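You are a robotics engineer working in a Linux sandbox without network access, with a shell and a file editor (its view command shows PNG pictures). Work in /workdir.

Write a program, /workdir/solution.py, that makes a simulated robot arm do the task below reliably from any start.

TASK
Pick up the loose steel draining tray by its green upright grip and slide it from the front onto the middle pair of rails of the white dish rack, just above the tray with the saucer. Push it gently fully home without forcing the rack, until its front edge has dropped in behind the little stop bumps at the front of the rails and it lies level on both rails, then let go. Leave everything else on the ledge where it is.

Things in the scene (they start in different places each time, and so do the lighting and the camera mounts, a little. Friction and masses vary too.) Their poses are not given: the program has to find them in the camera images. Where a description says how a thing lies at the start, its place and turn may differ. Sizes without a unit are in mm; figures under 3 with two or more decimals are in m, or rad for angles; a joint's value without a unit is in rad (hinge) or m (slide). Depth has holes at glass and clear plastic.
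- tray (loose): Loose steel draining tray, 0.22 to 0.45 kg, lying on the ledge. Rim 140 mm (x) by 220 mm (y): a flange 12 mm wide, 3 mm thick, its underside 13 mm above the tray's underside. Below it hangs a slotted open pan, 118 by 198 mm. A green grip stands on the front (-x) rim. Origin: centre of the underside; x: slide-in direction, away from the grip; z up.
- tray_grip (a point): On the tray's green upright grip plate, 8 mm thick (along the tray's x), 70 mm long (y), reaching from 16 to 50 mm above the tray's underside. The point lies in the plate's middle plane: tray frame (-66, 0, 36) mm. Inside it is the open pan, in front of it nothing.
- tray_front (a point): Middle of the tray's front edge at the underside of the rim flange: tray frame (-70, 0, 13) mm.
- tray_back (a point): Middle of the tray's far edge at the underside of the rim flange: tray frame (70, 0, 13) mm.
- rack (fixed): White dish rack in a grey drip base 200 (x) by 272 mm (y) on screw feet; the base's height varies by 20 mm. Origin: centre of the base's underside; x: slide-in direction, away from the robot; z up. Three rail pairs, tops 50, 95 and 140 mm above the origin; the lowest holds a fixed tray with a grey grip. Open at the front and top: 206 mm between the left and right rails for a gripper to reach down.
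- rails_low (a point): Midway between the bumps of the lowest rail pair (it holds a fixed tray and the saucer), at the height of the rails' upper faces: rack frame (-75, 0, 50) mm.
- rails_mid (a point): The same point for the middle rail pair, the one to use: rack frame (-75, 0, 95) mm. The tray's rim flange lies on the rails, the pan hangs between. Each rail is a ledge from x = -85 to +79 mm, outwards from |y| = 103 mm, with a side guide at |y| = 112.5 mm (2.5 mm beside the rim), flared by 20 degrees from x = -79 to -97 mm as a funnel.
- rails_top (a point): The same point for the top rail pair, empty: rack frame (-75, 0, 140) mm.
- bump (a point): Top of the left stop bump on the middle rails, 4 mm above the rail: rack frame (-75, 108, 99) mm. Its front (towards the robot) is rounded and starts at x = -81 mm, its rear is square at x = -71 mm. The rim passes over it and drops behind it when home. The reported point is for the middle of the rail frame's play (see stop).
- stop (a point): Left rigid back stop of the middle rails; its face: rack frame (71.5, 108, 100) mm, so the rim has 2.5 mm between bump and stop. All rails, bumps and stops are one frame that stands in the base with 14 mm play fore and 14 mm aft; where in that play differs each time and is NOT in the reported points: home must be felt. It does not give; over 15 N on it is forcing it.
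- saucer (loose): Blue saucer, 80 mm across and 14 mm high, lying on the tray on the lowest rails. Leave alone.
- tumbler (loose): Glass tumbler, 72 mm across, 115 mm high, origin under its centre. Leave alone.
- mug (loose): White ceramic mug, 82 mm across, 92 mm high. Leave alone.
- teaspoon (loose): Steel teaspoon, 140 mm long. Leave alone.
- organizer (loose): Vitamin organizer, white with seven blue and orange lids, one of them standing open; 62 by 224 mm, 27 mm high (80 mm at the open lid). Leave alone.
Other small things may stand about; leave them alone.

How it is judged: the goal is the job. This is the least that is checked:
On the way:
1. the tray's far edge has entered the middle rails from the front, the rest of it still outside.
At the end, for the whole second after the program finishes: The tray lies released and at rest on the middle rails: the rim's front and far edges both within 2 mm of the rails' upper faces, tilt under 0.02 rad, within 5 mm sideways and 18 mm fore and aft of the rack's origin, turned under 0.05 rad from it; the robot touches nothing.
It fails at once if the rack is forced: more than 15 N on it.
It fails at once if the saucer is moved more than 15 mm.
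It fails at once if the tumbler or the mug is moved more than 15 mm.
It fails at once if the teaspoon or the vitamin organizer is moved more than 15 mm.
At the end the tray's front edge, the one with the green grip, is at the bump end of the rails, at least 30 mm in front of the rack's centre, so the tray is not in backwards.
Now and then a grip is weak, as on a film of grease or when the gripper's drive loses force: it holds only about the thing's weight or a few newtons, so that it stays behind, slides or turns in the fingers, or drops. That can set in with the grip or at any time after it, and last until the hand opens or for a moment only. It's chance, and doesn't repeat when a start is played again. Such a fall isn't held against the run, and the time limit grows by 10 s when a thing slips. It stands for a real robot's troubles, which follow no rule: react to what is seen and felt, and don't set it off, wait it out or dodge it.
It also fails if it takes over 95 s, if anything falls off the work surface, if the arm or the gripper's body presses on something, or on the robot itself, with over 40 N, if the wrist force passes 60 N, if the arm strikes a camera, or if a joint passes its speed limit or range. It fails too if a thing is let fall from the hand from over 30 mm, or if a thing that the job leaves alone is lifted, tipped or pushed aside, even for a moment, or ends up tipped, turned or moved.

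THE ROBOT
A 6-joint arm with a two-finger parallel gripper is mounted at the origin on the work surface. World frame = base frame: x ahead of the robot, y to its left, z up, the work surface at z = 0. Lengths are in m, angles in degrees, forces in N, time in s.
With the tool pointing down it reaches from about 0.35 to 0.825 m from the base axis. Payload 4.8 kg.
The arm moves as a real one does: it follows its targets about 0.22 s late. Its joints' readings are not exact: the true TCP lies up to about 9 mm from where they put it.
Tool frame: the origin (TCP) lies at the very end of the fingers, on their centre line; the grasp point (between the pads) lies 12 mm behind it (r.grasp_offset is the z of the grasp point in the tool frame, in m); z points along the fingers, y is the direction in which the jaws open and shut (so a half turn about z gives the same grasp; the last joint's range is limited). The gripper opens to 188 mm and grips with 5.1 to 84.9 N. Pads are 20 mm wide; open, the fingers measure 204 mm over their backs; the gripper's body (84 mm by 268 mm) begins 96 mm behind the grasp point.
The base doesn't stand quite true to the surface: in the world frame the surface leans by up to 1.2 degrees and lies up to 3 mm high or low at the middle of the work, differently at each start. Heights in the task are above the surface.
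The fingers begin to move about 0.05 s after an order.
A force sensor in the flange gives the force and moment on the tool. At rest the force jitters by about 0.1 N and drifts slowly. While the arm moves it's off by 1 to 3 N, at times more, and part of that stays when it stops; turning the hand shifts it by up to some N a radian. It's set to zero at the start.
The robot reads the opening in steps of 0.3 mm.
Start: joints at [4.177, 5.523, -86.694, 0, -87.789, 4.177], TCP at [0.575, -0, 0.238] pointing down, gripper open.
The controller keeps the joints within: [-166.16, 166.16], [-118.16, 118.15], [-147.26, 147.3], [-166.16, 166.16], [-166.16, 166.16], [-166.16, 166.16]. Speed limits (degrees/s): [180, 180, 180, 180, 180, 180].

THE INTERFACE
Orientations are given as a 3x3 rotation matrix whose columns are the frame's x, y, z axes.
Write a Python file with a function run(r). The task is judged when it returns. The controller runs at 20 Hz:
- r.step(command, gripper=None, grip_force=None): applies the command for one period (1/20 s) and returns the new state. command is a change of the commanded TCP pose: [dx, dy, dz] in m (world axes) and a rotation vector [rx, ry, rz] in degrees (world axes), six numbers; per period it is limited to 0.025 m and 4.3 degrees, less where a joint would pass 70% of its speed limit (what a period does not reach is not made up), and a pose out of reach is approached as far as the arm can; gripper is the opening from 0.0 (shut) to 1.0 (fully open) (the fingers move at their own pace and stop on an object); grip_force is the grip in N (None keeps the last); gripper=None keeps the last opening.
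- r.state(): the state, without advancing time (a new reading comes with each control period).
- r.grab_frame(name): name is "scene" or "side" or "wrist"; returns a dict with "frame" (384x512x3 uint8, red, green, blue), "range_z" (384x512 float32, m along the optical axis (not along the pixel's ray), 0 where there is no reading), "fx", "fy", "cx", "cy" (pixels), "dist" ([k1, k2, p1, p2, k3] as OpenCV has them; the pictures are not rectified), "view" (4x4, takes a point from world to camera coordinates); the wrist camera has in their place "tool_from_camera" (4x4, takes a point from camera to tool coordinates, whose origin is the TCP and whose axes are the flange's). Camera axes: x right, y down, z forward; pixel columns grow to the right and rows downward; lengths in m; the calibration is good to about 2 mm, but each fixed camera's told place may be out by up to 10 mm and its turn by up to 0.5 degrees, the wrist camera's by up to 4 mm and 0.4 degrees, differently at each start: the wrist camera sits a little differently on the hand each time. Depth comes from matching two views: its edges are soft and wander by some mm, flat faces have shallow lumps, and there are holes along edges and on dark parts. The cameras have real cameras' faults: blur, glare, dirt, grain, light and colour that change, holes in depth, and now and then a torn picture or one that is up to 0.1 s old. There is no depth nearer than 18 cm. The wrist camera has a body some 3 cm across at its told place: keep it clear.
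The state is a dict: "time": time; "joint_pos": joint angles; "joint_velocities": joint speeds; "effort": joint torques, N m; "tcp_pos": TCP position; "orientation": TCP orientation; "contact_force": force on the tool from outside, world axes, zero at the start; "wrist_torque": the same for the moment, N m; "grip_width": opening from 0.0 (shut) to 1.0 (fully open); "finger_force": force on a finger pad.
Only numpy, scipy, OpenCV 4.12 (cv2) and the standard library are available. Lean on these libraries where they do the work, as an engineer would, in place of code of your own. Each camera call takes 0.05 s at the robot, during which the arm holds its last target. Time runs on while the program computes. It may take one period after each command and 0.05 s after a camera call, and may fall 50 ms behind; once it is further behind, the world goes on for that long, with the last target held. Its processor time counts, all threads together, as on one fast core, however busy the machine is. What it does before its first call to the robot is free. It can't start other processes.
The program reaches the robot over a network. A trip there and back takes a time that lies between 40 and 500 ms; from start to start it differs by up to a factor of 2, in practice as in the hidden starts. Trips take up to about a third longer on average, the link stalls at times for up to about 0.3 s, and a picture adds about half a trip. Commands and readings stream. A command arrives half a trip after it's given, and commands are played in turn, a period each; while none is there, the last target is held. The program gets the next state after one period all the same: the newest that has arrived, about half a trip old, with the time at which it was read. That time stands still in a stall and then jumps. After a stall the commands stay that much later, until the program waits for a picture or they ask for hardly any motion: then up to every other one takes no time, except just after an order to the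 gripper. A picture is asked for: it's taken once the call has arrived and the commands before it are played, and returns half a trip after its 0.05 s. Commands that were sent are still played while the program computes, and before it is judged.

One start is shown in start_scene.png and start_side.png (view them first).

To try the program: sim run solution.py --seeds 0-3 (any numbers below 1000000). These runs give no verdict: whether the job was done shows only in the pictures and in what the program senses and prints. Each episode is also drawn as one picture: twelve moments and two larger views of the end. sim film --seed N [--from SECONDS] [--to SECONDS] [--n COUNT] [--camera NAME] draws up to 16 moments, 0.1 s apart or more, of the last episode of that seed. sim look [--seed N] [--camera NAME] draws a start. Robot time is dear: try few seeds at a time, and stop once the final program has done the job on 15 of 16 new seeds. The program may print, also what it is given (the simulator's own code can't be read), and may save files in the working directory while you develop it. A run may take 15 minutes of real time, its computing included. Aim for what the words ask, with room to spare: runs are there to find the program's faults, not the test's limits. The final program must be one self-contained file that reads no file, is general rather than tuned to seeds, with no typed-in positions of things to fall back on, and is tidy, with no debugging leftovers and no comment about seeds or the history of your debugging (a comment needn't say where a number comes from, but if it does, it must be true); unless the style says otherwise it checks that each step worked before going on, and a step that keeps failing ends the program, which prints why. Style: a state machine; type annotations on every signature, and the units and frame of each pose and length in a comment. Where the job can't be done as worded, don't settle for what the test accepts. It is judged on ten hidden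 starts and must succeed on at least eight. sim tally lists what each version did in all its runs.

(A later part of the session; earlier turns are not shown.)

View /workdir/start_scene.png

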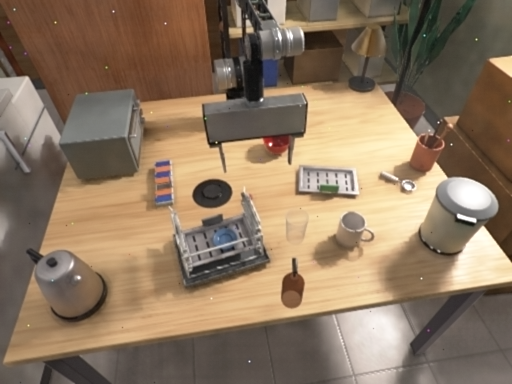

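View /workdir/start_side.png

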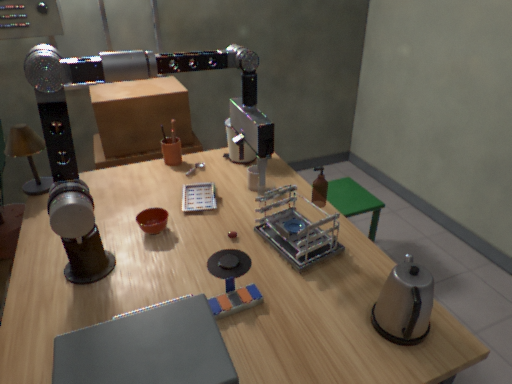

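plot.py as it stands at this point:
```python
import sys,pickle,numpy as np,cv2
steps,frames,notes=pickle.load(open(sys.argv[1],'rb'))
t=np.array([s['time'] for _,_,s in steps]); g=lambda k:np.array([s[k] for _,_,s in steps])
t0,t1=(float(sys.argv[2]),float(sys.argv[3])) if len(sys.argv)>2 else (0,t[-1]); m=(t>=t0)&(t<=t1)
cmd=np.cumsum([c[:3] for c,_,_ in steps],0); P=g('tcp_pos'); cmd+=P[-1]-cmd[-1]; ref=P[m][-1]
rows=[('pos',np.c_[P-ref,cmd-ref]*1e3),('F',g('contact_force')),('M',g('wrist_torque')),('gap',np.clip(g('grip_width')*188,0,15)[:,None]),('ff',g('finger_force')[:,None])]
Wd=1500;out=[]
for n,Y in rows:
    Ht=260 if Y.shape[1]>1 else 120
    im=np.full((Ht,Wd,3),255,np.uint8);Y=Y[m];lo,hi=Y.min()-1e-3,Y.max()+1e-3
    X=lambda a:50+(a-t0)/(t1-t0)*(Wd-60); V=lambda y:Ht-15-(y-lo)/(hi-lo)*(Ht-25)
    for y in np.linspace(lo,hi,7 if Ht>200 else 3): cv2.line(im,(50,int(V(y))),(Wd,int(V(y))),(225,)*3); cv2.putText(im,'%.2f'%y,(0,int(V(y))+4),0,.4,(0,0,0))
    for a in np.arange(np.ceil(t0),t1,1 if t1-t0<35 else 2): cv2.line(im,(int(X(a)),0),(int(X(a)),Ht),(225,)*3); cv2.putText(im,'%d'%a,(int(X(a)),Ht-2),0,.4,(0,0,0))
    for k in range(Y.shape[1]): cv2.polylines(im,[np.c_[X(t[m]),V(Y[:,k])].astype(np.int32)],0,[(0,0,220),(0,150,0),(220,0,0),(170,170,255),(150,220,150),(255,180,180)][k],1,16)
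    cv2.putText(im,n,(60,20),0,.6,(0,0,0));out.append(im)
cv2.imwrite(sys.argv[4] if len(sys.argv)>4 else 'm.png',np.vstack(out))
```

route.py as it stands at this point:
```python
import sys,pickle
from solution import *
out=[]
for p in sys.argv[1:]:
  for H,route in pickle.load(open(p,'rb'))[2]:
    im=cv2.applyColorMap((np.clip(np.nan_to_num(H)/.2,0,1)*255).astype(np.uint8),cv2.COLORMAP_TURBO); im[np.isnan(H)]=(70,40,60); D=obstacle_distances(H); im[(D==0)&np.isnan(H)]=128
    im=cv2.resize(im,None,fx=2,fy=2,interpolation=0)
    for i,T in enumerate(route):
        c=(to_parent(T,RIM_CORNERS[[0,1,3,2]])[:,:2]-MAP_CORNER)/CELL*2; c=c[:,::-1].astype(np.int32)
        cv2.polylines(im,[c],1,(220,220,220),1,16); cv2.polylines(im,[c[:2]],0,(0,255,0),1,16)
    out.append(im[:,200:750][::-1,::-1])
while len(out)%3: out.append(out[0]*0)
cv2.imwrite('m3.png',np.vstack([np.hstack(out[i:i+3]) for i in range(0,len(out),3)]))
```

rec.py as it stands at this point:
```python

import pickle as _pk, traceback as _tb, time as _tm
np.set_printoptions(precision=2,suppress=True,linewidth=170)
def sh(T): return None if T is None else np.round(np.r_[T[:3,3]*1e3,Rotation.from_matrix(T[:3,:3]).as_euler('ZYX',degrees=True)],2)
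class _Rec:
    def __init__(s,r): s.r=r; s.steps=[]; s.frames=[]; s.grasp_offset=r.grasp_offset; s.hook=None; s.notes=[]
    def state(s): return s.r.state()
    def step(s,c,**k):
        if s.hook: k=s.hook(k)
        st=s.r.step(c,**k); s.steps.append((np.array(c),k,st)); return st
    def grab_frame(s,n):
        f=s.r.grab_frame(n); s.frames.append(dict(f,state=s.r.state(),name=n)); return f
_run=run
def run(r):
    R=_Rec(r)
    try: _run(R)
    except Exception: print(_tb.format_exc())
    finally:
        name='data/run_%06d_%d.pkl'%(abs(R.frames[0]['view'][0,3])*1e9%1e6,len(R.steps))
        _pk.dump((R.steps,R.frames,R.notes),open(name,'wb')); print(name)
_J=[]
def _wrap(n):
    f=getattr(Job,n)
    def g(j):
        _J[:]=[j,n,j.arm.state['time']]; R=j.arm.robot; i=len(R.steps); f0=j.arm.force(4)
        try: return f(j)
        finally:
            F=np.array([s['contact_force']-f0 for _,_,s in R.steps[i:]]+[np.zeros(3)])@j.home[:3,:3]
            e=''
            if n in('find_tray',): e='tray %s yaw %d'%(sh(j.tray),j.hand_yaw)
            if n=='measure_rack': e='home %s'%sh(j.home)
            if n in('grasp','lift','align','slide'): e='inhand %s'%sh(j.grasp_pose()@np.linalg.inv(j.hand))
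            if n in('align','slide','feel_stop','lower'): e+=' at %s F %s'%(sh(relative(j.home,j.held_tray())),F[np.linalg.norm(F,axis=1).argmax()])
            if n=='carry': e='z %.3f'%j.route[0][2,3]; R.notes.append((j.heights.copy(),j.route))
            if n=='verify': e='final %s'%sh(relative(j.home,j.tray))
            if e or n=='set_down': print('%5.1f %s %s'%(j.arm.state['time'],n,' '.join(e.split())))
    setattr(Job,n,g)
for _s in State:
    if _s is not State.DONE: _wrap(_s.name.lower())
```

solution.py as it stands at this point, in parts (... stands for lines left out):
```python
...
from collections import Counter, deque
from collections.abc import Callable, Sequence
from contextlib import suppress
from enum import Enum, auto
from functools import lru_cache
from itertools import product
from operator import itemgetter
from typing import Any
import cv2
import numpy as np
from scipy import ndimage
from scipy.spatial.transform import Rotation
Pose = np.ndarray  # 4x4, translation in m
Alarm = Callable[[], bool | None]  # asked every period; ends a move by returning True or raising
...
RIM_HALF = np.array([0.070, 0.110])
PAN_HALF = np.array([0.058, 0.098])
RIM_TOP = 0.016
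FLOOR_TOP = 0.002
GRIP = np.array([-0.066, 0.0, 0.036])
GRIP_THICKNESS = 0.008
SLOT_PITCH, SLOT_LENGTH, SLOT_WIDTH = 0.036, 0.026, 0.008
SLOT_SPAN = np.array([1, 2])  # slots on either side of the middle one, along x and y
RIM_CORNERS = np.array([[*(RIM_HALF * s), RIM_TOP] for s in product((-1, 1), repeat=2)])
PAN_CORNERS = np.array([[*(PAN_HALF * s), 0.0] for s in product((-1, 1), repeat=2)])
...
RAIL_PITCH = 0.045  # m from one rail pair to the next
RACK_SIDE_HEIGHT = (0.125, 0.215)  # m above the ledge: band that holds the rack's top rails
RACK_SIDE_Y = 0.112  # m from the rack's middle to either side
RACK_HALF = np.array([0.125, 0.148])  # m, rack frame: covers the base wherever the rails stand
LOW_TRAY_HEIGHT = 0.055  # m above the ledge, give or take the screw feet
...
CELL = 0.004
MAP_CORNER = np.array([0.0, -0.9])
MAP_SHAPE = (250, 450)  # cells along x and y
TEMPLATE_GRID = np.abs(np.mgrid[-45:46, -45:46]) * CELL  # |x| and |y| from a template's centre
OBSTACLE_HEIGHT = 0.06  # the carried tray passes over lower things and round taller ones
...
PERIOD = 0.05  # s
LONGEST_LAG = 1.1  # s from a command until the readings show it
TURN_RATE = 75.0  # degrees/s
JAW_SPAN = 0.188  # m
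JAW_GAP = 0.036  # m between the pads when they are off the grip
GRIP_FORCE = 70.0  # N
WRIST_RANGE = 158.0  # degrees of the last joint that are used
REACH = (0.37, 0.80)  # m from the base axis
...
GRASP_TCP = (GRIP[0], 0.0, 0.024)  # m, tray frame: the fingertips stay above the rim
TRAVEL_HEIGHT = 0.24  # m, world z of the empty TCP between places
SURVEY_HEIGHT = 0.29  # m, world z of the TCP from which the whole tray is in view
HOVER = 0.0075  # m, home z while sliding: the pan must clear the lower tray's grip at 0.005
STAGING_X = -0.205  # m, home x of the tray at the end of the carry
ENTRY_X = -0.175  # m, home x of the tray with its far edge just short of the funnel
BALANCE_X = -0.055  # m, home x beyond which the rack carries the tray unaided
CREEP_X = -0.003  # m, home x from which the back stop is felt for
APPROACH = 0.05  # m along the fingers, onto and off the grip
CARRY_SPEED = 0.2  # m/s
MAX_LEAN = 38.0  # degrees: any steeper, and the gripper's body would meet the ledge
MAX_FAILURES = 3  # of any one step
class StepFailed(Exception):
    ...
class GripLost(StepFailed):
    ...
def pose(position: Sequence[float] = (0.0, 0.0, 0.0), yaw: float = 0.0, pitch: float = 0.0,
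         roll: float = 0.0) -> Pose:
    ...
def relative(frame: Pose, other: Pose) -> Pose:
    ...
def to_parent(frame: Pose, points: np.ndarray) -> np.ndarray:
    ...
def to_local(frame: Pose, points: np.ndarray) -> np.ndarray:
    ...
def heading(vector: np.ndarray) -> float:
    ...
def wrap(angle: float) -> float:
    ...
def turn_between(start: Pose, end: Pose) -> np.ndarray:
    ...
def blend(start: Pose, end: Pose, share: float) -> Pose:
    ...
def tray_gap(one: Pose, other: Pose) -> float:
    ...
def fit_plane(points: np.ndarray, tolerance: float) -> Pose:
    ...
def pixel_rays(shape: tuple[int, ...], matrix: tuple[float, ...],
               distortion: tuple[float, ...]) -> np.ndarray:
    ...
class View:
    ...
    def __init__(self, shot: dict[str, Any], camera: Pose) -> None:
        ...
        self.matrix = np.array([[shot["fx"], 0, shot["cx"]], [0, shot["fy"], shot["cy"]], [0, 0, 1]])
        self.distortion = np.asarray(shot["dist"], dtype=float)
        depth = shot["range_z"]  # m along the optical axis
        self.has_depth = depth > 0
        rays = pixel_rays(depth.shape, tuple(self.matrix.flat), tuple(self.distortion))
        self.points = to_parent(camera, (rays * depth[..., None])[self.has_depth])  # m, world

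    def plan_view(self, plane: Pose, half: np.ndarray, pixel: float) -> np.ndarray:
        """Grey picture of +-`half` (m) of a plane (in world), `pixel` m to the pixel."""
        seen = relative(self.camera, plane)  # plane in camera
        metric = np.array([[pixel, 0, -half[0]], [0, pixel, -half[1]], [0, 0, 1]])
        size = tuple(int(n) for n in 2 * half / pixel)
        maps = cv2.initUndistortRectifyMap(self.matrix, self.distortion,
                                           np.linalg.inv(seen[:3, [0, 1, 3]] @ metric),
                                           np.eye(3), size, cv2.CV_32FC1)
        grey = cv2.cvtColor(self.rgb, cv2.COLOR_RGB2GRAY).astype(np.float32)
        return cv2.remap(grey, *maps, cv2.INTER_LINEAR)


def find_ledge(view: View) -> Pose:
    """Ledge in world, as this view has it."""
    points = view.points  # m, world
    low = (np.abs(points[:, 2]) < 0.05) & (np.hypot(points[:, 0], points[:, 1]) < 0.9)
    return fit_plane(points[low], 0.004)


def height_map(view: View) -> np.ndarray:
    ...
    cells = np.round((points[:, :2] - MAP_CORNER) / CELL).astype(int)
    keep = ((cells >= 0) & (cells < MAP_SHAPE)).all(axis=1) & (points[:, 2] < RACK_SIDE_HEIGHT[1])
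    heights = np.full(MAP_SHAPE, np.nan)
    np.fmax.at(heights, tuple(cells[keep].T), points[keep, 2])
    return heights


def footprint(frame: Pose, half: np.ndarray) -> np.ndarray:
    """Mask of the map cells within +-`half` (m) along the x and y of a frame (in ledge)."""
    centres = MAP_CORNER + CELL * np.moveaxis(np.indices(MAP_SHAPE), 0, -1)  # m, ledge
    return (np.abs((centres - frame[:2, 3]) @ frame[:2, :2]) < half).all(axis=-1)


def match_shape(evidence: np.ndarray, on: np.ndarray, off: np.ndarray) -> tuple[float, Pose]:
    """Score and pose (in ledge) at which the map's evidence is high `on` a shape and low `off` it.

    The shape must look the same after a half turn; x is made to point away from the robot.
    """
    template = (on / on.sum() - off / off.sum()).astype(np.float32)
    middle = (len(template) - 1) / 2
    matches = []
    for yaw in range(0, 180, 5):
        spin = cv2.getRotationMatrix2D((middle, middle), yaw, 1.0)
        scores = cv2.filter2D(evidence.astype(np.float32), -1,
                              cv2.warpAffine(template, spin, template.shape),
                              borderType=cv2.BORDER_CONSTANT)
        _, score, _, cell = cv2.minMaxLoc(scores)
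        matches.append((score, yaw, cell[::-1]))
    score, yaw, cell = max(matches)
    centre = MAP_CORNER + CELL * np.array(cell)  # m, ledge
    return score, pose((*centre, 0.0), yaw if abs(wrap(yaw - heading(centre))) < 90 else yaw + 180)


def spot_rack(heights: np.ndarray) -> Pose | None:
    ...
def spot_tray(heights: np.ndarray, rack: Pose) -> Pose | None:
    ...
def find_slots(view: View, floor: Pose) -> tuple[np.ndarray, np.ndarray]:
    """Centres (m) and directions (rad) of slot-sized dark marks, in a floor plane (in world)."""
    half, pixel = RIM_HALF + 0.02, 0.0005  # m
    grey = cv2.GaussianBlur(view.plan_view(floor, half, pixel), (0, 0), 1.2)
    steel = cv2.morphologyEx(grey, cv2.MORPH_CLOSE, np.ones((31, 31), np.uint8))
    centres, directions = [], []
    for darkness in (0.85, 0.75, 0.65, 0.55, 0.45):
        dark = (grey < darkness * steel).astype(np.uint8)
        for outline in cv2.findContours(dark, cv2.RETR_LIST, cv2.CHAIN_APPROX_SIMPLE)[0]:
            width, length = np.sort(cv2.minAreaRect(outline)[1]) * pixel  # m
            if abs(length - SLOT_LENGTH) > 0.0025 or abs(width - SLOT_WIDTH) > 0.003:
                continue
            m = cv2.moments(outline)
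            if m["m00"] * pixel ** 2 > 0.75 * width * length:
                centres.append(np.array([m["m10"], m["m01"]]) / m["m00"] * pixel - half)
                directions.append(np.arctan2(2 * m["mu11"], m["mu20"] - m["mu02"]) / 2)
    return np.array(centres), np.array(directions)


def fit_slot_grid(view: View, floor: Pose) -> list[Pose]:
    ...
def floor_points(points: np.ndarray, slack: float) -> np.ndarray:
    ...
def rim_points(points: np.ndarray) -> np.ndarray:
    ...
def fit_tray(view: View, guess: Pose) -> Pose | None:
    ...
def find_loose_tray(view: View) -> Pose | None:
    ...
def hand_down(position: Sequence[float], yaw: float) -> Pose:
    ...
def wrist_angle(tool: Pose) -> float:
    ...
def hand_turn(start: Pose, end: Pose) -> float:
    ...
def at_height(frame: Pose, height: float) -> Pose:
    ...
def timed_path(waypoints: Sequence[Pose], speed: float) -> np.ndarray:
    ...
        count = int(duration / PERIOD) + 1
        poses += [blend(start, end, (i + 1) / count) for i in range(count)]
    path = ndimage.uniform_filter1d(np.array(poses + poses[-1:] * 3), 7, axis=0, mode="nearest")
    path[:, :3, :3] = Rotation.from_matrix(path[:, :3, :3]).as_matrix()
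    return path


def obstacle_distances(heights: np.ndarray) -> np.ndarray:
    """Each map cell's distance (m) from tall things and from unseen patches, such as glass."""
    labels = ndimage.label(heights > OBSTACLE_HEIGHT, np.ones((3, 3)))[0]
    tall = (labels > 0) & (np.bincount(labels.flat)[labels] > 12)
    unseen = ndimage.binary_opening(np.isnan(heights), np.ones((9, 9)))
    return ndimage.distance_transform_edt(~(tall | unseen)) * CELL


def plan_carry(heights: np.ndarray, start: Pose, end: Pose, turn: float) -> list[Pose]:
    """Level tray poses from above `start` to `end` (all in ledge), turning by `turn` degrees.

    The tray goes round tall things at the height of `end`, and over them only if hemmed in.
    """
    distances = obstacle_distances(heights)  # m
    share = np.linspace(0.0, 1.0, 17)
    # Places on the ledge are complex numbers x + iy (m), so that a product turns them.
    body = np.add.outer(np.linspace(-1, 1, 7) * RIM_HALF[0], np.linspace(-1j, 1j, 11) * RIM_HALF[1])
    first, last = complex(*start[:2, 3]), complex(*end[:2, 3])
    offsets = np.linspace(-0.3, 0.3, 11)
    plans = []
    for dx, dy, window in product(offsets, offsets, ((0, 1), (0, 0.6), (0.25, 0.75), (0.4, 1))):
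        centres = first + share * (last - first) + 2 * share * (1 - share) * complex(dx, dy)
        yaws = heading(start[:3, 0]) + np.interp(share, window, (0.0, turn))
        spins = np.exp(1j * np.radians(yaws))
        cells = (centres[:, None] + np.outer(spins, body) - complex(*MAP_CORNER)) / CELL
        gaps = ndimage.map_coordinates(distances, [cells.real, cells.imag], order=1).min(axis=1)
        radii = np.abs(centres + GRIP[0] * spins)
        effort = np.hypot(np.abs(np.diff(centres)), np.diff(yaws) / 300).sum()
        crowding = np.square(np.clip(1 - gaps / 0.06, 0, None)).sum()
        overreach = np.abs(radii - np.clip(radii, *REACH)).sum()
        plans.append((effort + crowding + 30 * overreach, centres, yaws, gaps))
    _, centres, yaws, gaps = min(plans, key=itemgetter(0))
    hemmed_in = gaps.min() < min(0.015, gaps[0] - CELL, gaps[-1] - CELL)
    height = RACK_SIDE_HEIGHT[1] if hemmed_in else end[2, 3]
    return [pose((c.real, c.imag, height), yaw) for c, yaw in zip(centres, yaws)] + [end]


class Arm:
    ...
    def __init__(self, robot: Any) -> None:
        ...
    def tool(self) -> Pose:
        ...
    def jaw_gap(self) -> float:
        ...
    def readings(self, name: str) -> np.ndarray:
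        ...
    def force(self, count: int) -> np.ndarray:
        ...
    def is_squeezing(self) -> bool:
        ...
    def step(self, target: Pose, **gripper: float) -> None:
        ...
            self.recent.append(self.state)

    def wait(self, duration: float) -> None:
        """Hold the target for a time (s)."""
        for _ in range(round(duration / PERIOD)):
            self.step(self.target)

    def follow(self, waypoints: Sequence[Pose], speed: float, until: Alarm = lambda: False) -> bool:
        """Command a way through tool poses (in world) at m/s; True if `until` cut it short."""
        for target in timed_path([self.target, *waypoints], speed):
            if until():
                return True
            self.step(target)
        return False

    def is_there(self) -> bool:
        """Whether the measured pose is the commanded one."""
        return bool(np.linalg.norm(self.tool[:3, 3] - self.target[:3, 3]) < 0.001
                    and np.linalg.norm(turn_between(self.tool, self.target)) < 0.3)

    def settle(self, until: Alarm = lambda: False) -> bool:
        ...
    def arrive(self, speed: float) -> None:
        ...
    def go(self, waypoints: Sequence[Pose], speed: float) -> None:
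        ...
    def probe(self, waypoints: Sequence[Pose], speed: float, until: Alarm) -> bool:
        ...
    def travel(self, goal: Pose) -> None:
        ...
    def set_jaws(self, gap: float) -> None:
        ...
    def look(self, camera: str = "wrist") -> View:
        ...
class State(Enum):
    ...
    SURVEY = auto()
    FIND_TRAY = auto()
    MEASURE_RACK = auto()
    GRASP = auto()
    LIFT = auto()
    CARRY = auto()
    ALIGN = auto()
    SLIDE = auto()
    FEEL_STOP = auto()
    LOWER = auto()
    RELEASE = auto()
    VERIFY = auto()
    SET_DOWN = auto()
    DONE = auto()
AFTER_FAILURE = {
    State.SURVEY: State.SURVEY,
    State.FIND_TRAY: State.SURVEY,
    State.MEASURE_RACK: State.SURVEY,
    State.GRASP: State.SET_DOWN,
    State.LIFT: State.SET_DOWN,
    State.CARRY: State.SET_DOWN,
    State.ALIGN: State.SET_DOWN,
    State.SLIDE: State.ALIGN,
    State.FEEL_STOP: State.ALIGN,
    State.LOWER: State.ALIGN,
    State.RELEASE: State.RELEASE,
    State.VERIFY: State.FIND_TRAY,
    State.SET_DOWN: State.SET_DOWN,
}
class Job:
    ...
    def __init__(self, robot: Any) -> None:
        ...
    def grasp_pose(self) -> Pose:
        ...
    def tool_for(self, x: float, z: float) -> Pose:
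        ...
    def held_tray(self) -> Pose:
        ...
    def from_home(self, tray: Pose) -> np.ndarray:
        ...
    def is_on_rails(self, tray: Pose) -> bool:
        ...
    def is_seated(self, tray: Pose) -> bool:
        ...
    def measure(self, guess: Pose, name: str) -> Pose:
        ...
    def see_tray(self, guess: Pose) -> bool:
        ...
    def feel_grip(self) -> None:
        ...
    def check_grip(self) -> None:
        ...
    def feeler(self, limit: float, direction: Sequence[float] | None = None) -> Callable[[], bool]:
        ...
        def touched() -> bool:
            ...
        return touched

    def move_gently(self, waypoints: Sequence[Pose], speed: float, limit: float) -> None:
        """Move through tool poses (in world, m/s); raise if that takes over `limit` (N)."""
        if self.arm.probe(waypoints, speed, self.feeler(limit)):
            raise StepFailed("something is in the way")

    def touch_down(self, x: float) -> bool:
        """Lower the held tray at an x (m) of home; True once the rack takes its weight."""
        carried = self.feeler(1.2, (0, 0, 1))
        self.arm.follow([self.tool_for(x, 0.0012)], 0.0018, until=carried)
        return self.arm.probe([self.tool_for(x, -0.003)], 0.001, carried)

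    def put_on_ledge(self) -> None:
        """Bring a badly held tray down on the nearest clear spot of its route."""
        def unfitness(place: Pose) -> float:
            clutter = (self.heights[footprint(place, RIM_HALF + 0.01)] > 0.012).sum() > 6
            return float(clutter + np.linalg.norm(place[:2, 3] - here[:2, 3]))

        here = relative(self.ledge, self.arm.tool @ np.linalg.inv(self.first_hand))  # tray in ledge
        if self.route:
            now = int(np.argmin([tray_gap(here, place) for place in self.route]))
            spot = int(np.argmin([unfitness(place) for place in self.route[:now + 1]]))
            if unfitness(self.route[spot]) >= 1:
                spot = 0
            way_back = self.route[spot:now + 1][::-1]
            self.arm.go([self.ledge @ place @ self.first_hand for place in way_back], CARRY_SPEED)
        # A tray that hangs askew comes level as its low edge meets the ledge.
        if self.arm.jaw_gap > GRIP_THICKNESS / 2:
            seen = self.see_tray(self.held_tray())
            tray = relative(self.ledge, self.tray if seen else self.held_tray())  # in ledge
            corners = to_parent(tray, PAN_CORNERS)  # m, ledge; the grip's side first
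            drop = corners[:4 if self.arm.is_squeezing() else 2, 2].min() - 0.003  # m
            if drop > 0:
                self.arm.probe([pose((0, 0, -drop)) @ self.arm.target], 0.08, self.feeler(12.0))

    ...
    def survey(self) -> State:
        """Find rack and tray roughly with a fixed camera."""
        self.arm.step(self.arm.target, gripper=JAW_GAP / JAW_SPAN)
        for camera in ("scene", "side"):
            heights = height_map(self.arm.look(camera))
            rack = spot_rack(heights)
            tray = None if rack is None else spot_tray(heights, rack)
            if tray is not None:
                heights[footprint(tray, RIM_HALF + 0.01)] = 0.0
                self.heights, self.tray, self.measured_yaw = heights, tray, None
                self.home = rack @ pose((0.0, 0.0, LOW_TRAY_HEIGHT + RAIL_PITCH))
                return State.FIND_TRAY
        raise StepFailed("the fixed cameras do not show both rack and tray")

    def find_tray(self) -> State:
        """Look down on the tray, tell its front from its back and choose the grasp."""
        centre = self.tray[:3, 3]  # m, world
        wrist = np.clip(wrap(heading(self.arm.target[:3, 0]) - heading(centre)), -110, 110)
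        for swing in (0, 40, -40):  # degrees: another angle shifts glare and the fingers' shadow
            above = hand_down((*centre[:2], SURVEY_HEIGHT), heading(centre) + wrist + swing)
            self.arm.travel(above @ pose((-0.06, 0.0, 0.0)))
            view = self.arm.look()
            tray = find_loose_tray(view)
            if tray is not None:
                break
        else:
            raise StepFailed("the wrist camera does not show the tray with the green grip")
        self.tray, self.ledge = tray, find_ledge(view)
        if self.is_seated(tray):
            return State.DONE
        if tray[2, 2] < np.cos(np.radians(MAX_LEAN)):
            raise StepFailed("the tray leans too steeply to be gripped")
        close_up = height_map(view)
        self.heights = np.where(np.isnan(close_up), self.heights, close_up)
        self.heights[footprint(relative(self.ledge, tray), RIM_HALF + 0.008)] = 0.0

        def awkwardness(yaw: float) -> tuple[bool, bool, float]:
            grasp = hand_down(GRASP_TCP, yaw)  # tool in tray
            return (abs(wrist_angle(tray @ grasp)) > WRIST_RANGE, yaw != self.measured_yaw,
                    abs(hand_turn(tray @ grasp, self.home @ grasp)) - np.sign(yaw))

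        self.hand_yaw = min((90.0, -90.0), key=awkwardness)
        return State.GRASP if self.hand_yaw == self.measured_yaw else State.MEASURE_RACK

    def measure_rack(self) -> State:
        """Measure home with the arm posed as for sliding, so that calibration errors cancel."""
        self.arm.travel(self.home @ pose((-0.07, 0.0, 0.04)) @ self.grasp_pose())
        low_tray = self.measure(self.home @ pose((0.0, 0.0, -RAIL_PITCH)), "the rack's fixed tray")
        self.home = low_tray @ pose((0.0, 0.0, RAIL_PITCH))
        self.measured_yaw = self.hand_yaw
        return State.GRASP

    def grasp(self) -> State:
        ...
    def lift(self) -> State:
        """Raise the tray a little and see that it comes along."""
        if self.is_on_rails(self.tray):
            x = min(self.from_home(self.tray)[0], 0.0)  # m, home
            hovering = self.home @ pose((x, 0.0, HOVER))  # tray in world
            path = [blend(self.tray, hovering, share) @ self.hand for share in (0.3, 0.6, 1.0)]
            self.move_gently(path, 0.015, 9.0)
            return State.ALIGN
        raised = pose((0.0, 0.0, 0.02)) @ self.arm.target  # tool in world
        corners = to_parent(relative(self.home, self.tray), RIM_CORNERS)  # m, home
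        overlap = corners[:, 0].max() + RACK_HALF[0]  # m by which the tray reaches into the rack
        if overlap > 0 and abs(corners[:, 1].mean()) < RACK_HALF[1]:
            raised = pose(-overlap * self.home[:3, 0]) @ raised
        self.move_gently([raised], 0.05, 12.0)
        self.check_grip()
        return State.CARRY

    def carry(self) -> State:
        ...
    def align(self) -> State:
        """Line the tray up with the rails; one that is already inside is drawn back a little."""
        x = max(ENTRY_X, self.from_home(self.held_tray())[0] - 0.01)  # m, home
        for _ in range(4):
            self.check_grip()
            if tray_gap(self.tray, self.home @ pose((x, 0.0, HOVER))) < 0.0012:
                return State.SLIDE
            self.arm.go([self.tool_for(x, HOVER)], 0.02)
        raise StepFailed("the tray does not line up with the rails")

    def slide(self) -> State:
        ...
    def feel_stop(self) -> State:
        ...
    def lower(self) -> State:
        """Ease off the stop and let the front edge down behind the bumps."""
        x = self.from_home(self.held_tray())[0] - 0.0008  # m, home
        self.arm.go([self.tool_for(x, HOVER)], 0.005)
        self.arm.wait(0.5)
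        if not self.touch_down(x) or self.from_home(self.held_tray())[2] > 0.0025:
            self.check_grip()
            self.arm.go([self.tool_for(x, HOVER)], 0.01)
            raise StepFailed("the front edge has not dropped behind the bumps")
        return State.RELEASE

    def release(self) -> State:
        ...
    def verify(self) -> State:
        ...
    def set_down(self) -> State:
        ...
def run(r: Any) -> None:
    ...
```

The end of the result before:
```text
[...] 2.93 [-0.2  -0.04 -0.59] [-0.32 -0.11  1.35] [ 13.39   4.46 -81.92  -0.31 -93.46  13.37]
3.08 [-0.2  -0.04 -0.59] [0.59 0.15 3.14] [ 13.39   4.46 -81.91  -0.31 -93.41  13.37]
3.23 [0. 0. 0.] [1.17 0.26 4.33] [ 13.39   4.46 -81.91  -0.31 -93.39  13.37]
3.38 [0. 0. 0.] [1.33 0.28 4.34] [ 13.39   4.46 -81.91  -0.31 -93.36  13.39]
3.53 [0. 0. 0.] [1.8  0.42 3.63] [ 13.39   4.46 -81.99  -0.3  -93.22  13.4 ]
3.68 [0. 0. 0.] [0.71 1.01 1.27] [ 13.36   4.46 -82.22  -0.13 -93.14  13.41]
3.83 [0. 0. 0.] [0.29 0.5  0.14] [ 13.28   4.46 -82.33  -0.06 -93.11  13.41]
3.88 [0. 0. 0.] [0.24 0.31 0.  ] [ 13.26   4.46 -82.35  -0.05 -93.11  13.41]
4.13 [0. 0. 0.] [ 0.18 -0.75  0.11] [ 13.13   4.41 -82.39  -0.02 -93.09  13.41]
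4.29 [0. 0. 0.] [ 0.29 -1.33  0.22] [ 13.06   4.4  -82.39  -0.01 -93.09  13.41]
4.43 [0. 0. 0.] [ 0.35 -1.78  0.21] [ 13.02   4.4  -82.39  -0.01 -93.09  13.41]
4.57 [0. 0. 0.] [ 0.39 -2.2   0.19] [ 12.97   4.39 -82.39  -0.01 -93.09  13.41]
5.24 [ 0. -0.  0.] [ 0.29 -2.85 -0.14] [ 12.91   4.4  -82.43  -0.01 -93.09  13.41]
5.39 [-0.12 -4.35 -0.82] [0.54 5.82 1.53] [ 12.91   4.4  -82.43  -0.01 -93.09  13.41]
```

```bash
cd /workdir; cat > ed.py <<'E'
class Ed:
    def __init__(s,p='solution.py'): s.p=p; s.s=open(p).read()
    def rep(s,a,b):
        assert s.s.count(a)==1,(s.s.count(a),a); s.s=s.s.replace(a,b)
    def span(s,a,b,t):
        i=s.s.index(a); j=s.s.index(b,i); s.s=s.s[:i]+t+s.s[j:]
    def save(s): open(s.p,'w').write(s.s)
E
python3 - <<'E'
from ed import Ed
e=Ed()
e.span('def footprint(','def match_shape(','''def glass_map(view: View) -> np.ndarray:
    """Mask of the map cells where glass stands: a fixed camera has no depth all the way up."""
    holes = ndimage.binary_opening(~view.has_depth, np.ones((7, 7)))
    ledge = find_ledge(view)
    glass = np.ones(MAP_SHAPE, bool)
    for height in (0.02, 0.055, 0.09):  # m above the ledge
        level = ledge @ pose((*MAP_CORNER, height))  # in world
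        glass &= view.plan_view(holes, level, MAP_SHAPE, CELL).T > 0.5
    return ndimage.binary_dilation(ndimage.binary_opening(glass, np.ones((7, 7))), iterations=3)


def footprint(frame: Pose, half: np.ndarray) -> np.ndarray:
    """Mask of the map cells within +-`half` (m) along the x and y of a frame (in ledge)."""
    centres = MAP_CORNER + CELL * np.moveaxis(np.indices(MAP_SHAPE), 0, -1)  # m, ledge
    return (np.abs((centres - frame[:2, 3]) @ frame[:2, :2]) < half).all(axis=-1)


''')
e.span('    def plan_view(','def find_ledge(','''    def plan_view(self, image: np.ndarray, corner: Pose, size: tuple[int, ...],
                  pixel: float) -> np.ndarray:
        """An image of this view laid on the x-y plane of `corner` (in world), `pixel` m apart."""
        warp = relative(self.camera, corner)[:3, [0, 1, 3]] * (pixel, pixel, 1.0)
        maps = cv2.initUndistortRectifyMap(self.matrix, self.distortion, np.linalg.inv(warp),
                                           np.eye(3), size, cv2.CV_32FC1)
        return cv2.remap(image.astype(np.float32), *maps, cv2.INTER_LINEAR)


''')
e.rep('''    grey = cv2.GaussianBlur(view.plan_view(floor, half, pixel), (0, 0), 1.2)
''','''    grey = view.plan_view(cv2.cvtColor(view.rgb, cv2.COLOR_RGB2GRAY), floor @ pose((*-half, 0.0)),
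                          tuple(round(2 * h / pixel) for h in half), pixel)
    grey = cv2.GaussianBlur(grey, (0, 0), 1.2)
''')
e.span('def obstacle_distances(','def plan_carry(','''def obstacle_distances(heights: np.ndarray) -> np.ndarray:
    """Each map cell's distance (m) from tall things; stray depth specks do not count."""
    labels = ndimage.label(heights > OBSTACLE_HEIGHT, np.ones((3, 3)))[0]
    tall = (labels > 0) & (np.bincount(labels.flat)[labels] > 12)
    return ndimage.distance_transform_edt(~tall) * CELL


''')
e.rep('''            heights = height_map(self.arm.look(camera))
''','''            view = self.arm.look(camera)
            heights = height_map(view)
''')
e.rep('''                heights[footprint(tray, RIM_HALF + 0.01)] = 0.0
''','''                heights[glass_map(view)] = RACK_SIDE_HEIGHT[1]
                heights[footprint(tray, RIM_HALF + 0.01)] = 0.0
''')
e.rep('''        close_up = height_map(view)
        self.heights = np.where(np.isnan(close_up), self.heights, close_up)
''','''        self.heights = np.fmax(self.heights, height_map(view))
''')
e.span('    def is_there(','    def go(','''    def is_within(self, distance: float, angle: float) -> bool:
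        """Whether the measured pose is this near (m, degrees) to the commanded one."""
        return bool(np.linalg.norm(self.tool[:3, 3] - self.target[:3, 3]) < distance
                    and np.linalg.norm(turn_between(self.tool, self.target)) < angle)

    def adopt_pose(self) -> None:
        """Correct the record of the commanded pose: a free arm at rest stands on its target."""
        self.target = self.tool

    def settle(self, until: Alarm = lambda: False) -> bool:
        """Wait for the arm to catch up and come to rest; True if `until` cut that short."""
        for tick in range(50):
            if until():
                return True
            self.step(self.target)
            still = np.ptp(self.readings("joint_pos")[-4:], axis=0).max() < 0.04  # degrees
            if still and (self.is_within(0.001, 0.3) or tick * PERIOD > LONGEST_LAG):
                break
        return False

    def arrive(self, speed: float) -> None:
        """Come to rest at the target, making up (at m/s) for any motion that was lost."""
        self.settle()
        if not self.is_within(0.01, 2.0):
            goal = self.target
            self.adopt_pose()
            self.follow([goal], speed)
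            self.settle()
            if not self.is_within(0.01, 2.0):
                self.adopt_pose()
                raise StepFailed("the arm does not get to its target")

''')
e.span('    def wait(','    def follow(','')
e.rep('''        self.measured_yaw = self.hand_yaw
''','''        self.measured_yaw = self.hand_yaw
        self.arm.adopt_pose()
''')
e.span('    def touch_down(','    def put_on_ledge(','')
e.span('''        self.arm.go([self.tool_for(x, HOVER)], 0.005)''','''            self.check_grip()
            self.arm.go([self.tool_for(x, HOVER)], 0.01)''','''        caught = self.feeler(1.5, (0, 0, 1))
        self.arm.follow([self.tool_for(x, HOVER - 0.001), self.tool_for(x, 0.0012)], 0.0018, caught)
        carried = self.feeler(1.2, (0, 0, 1))
        touched = self.arm.probe([self.tool_for(x, -0.003)], 0.001, lambda: caught() or carried())
        if not touched or self.from_home(self.held_tray())[2] > 0.0025:
''')
e.save()
e=Ed('rec.py')
e.rep("            if n=='carry'","""            if n in('slide','feel_stop','lower') and len(R.steps)>i:
                C=[]
                for _,_,s in R.steps[i:]:
                    T=pose(s['tcp_pos']);T[:3,:3]=s['orientation']; C.append(to_parent(relative(j.home,T@np.linalg.inv(j.hand)),RIM_CORNERS)-RIM_CORNERS)
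                C=np.array(C)*1e3; e+=' |y|%.1f z %.1f..%.1f'%(abs(C[...,1]).max(),C[...,2].min(),C[...,2].max())
            if n=='carry'""")
e.rep("    R=_Rec(r)\n","""    R=_Rec(r)
    if 'FAULT' in globals():
        st={'on':0}
        def hook(k):
            if st['on']==0 and _J and _J[1]==FAULT[0] and _J[0].arm.state['time']>_J[2]+FAULT[1]:
                st['on']=1; st['n']=0; print('FAULT',FAULT,_J[0].arm.state['time'],sh(relative(_J[0].home,_J[0].held_tray())))
                return dict(grip_force=5.1) if FAULT[2]=='weak' else dict(gripper=0.022/JAW_SPAN)
            if st['on']==1 and FAULT[2]=='drop':
                st['n']+=1
                if st['n']==12: st['on']=2; return k or dict(gripper=0.0)
            return k
        R.hook=hook
""")
e.save()
E
cat > fault.sh <<'E'
(cat solution.py; echo "FAULT=('$2',$3,'$4')"; cat rec.py) > devf.py; sim run devf.py --seeds $1
E
bash fault.sh 23 carry 1.5 weak; bash fault.sh 73 slide 1.0 weak
```

```text
seed 23: ran (64.44 s, 1.0 s of it while the program computed)
  peaks (forces smoothed over 0.04 s; joint_speed as a share of its limit): {'wrist_N': 11.66, 'joint_speed': 0.32}
  printed:
      4.3 find_tray tray [619.38 237.45 -2.05 96.19 0.68 0.46] yaw -90
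      8.5 measure_rack home [ 703.36 -142.44 95.02 -8.31 0.1 -0.18]
     15.7 grasp inhand [-1.17 -0.46 0.1 -0.11 -0.03 0.01]
     17.6 lift inhand [-1.44 -0.46 -0.29 -0.09 0.29 -0.01]
    FAULT ('carry', 1.5, 'weak') 19.0917 [-210.23  374.1     6.16  104.09    0.57    0.22]
     19.4 carry z 0.099
    CARRY failed at 19.4 s: the jaws have lost their force
     28.1 set_down 
     31.3 find_tray tray [620.41 236.96 -2.04 95.83 0.78 0.46] yaw -90
     37.1 grasp inhand [-1.22 -0.43 0.05 -0.14 0.04 -0.04]
     39.0 lift inhand [-1.45 -0.42 -0.26 -0.08 0.31 -0. ]
     43.9 carry z 0.099
     44.4 align inhand [-1.33 -0.56 -0.14 -0.04 0.33 -0.02] at [-174.94 -0.06 7.58 0.04 0.02 -0.01] F [0. 0. 0.]
     50.3 slide inhand [-1.3 -0.55 -0.27 -0.05 0.32 -0.03] at [-2.99 0.13 7.33 -0.01 -0. 0.02] F [-0.05 0.92 0.67] |y|0.3 z 7.3..7.7
     54.0 feel_stop at [ 0.8 -0.11 7.06 0.01 0.11 -0.02] F [-3.63 0.16 0.4 ] |y|0.2 z 6.9..7.6
     59.9 lower at [ 0.1 0.15 0.32 0. -0.02 0.01] F [ 3.62 0.05 -0.23] |y|0.2 z 0.2..7.2
     62.9 verify final [ 0.25 0.43 0.27 -0.14 0.01 -0. ]
    The tray lies home on the middle rails.
    data/run_771637_1098.pkl
seed 23 drawn, picture: /workdir/pics/film_18_23.png
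1 run
seed 73: ran (82.87 s, 1.01 s of it while the program computed)
  peaks (forces smoothed over 0.04 s; joint_speed as a share of its limit): {'wrist_N': 10.98, 'joint_speed': 0.58}
  printed:
      3.6 find_tray tray [ 490.98 134.12 -5.1 -160.32 0.73 -0.01] yaw 90
      7.7 measure_rack home [ 677.75 -190.72 93.25 11.69 -0.24 0.08]
     15.6 grasp inhand [-0.52 0.38 0.01 -0.14 0.09 0.01]
     17.4 lift inhand [-0.78 0.39 -0.51 -0.16 0.57 -0.01]
     23.1 carry z 0.107
     23.5 align inhand [-0.84 0.22 -0.53 -0.09 0.6 0.02] at [-175.13 -0.21 7.48 0.07 0.05 0.01] F [0. 0. 0.]
    FAULT ('slide', 1.0, 'weak') 24.5667 [-157.85   -0.46    7.48    0.03    0.03    0.02]
     27.0 slide inhand [-0.84 0.22 -0.53 -0.09 0.6 0.02] at [-126.82 -1.73 6.98 -0.14 0.23 0.04] F [-10.59 3.06 4.12] |y|5.3 z 4.4..7.7
    SLIDE failed at 27.0 s: the jaws have lost their force
     36.3 set_down 
     39.0 find_tray tray [ 424.09 -251.49 -5.32 -9.82 -0.18 0.46] yaw 90
     44.8 grasp inhand [-0.58 -0.47 0.17 -0.08 0.12 -0. ]
     46.1 lift inhand [-0.58 -0.47 0.17 -0.08 0.12 -0. ]
    LIFT failed at 46.1 s: the jaws have lost their force
     48.7 set_down 
     51.5 find_tray tray [ 423.29 -250.87 -5.4 -9.88 -0.17 0.47] yaw 90
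     57.2 grasp inhand [-0.61 -0.48 0.13 0. 0.1 0.02]
     59.0 lift inhand [-0.98 -0.56 -0.44 -0.08 0.57 -0.04]
     62.1 carry z 0.105
     62.5 align inhand [-0.89 -0.58 -0.47 -0.09 0.57 -0.03] at [-174.83 0.18 7.44 -0.01 0. 0.01] F [0. 0. 0.]
     68.4 slide inhand [-0.92 -0.61 -0.56 -0.07 0.58 -0.01] at [-3.07 -0.01 7.39 0.01 0.03 0.01] F [-0.64 -0.22 -1.09] |y|0.4 z 7.2..7.6
     73.0 feel_stop at [ 1.21 -1.57 7.32 -0.07 0.07 0.02] F [-3.99 -0.53 0.44] |y|2.3 z 7.0..7.7
     78.4 lower at [ 0.49 -0.1 0.84 0. -0.01 -0.02] F [2.65 1.09 2.67] |y|1.6 z 0.7..7.5
     81.3 verify final [ 0.24 0.03 0.69 0.03 0.03 -0.04]
    The tray lies home on the middle rails.
    data/run_084655_1442.pkl
seed 73 drawn, picture: /workdir/pics/film_19_73.png
1 run
```

```bash
cd /workdir; python3 plot.py data/run_084655_1442.pkl 23 49 m.png; sim film --seed 73 --from 24 --to 36 --n 12 --camera side; sim film --seed 23 --from 19 --to 28 --n 12 --camera side; python3 route.py data/run_084655_1442.pkl data/run_771637_1098.pkl; ls -t pics | head -3
```

View /workdir/m.png

View /workdir/m3.png

```text
picture: /workdir/pics/part_0_73.png
picture: /workdir/pics/part_1_23.png
part_1_23.png
part_0_73.png
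film_19_73.png
```

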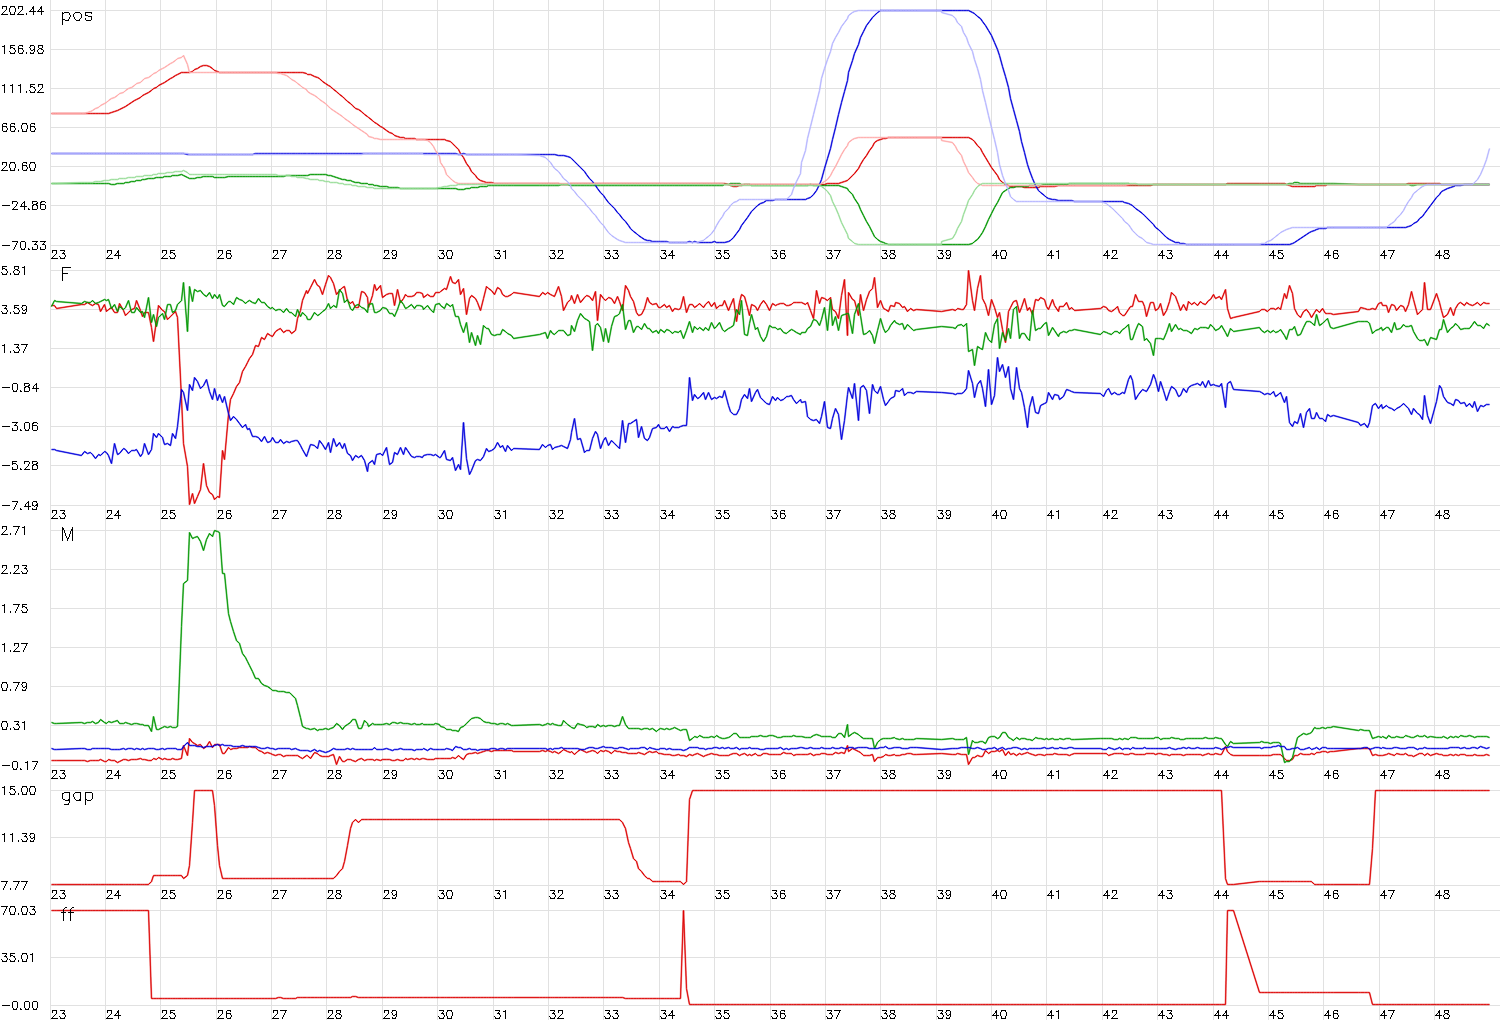

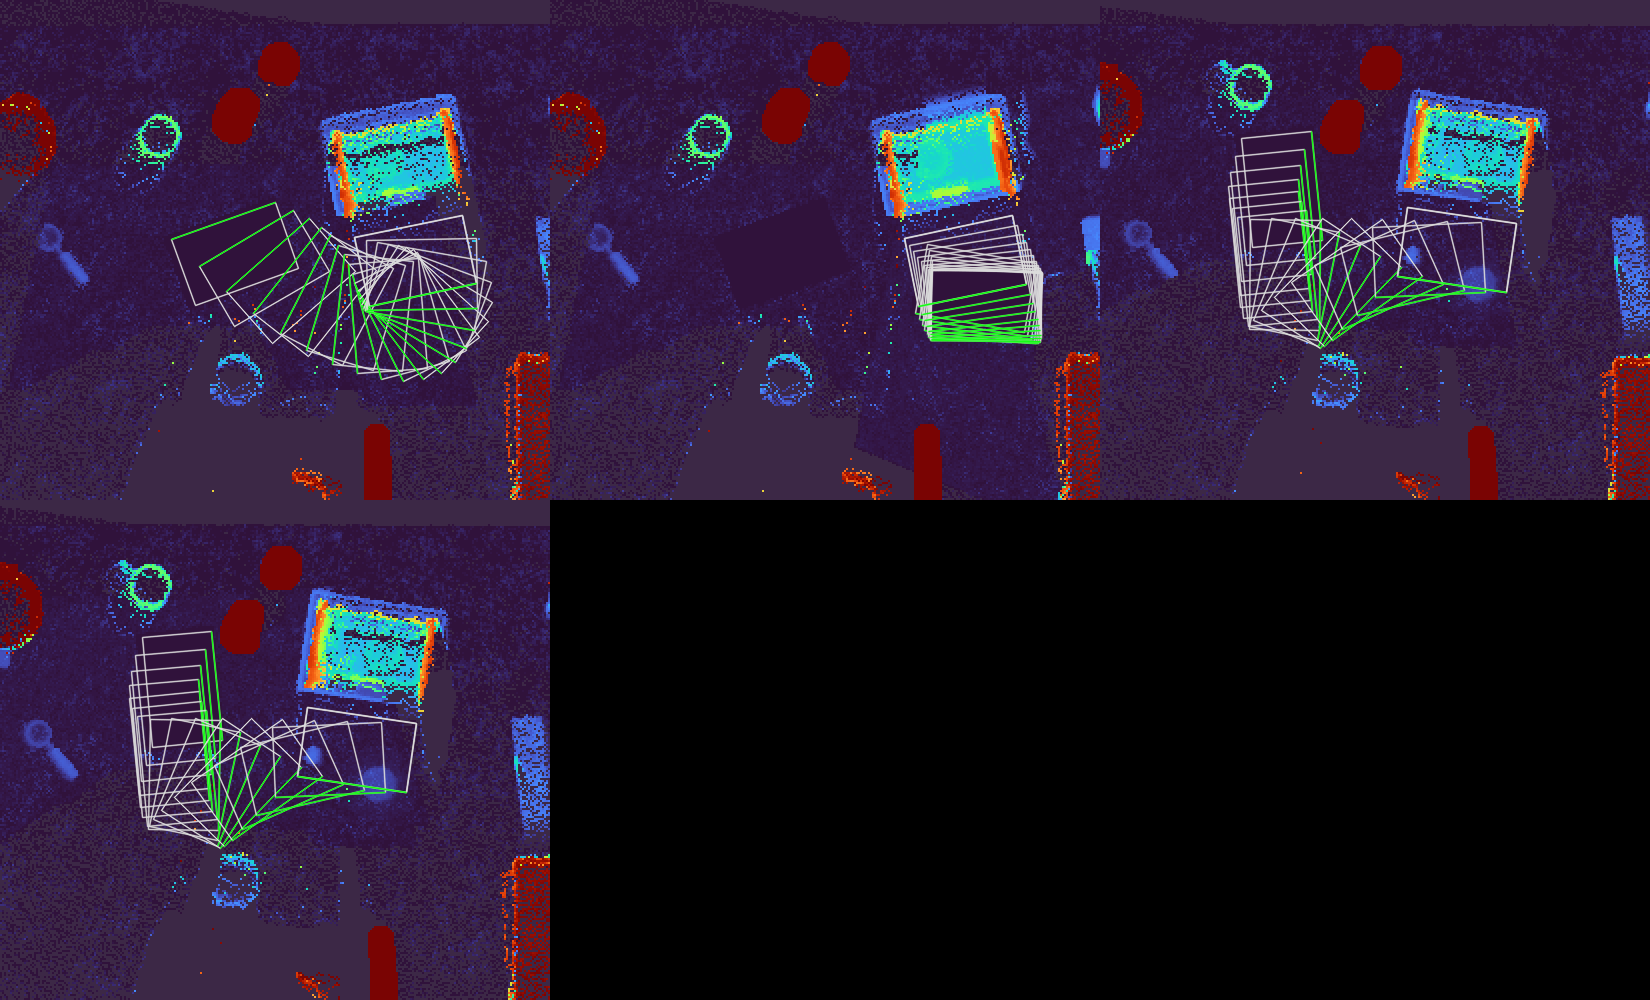

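View /workdir/pics/part_0_73.png

```bash
cd /workdir; python3 plot.py data/run_771637_1098.pkl 17 29 m.png;  python3 plot.py data/run_084655_1442.pkl 68 79 m2.png
```

View /workdir/m.png

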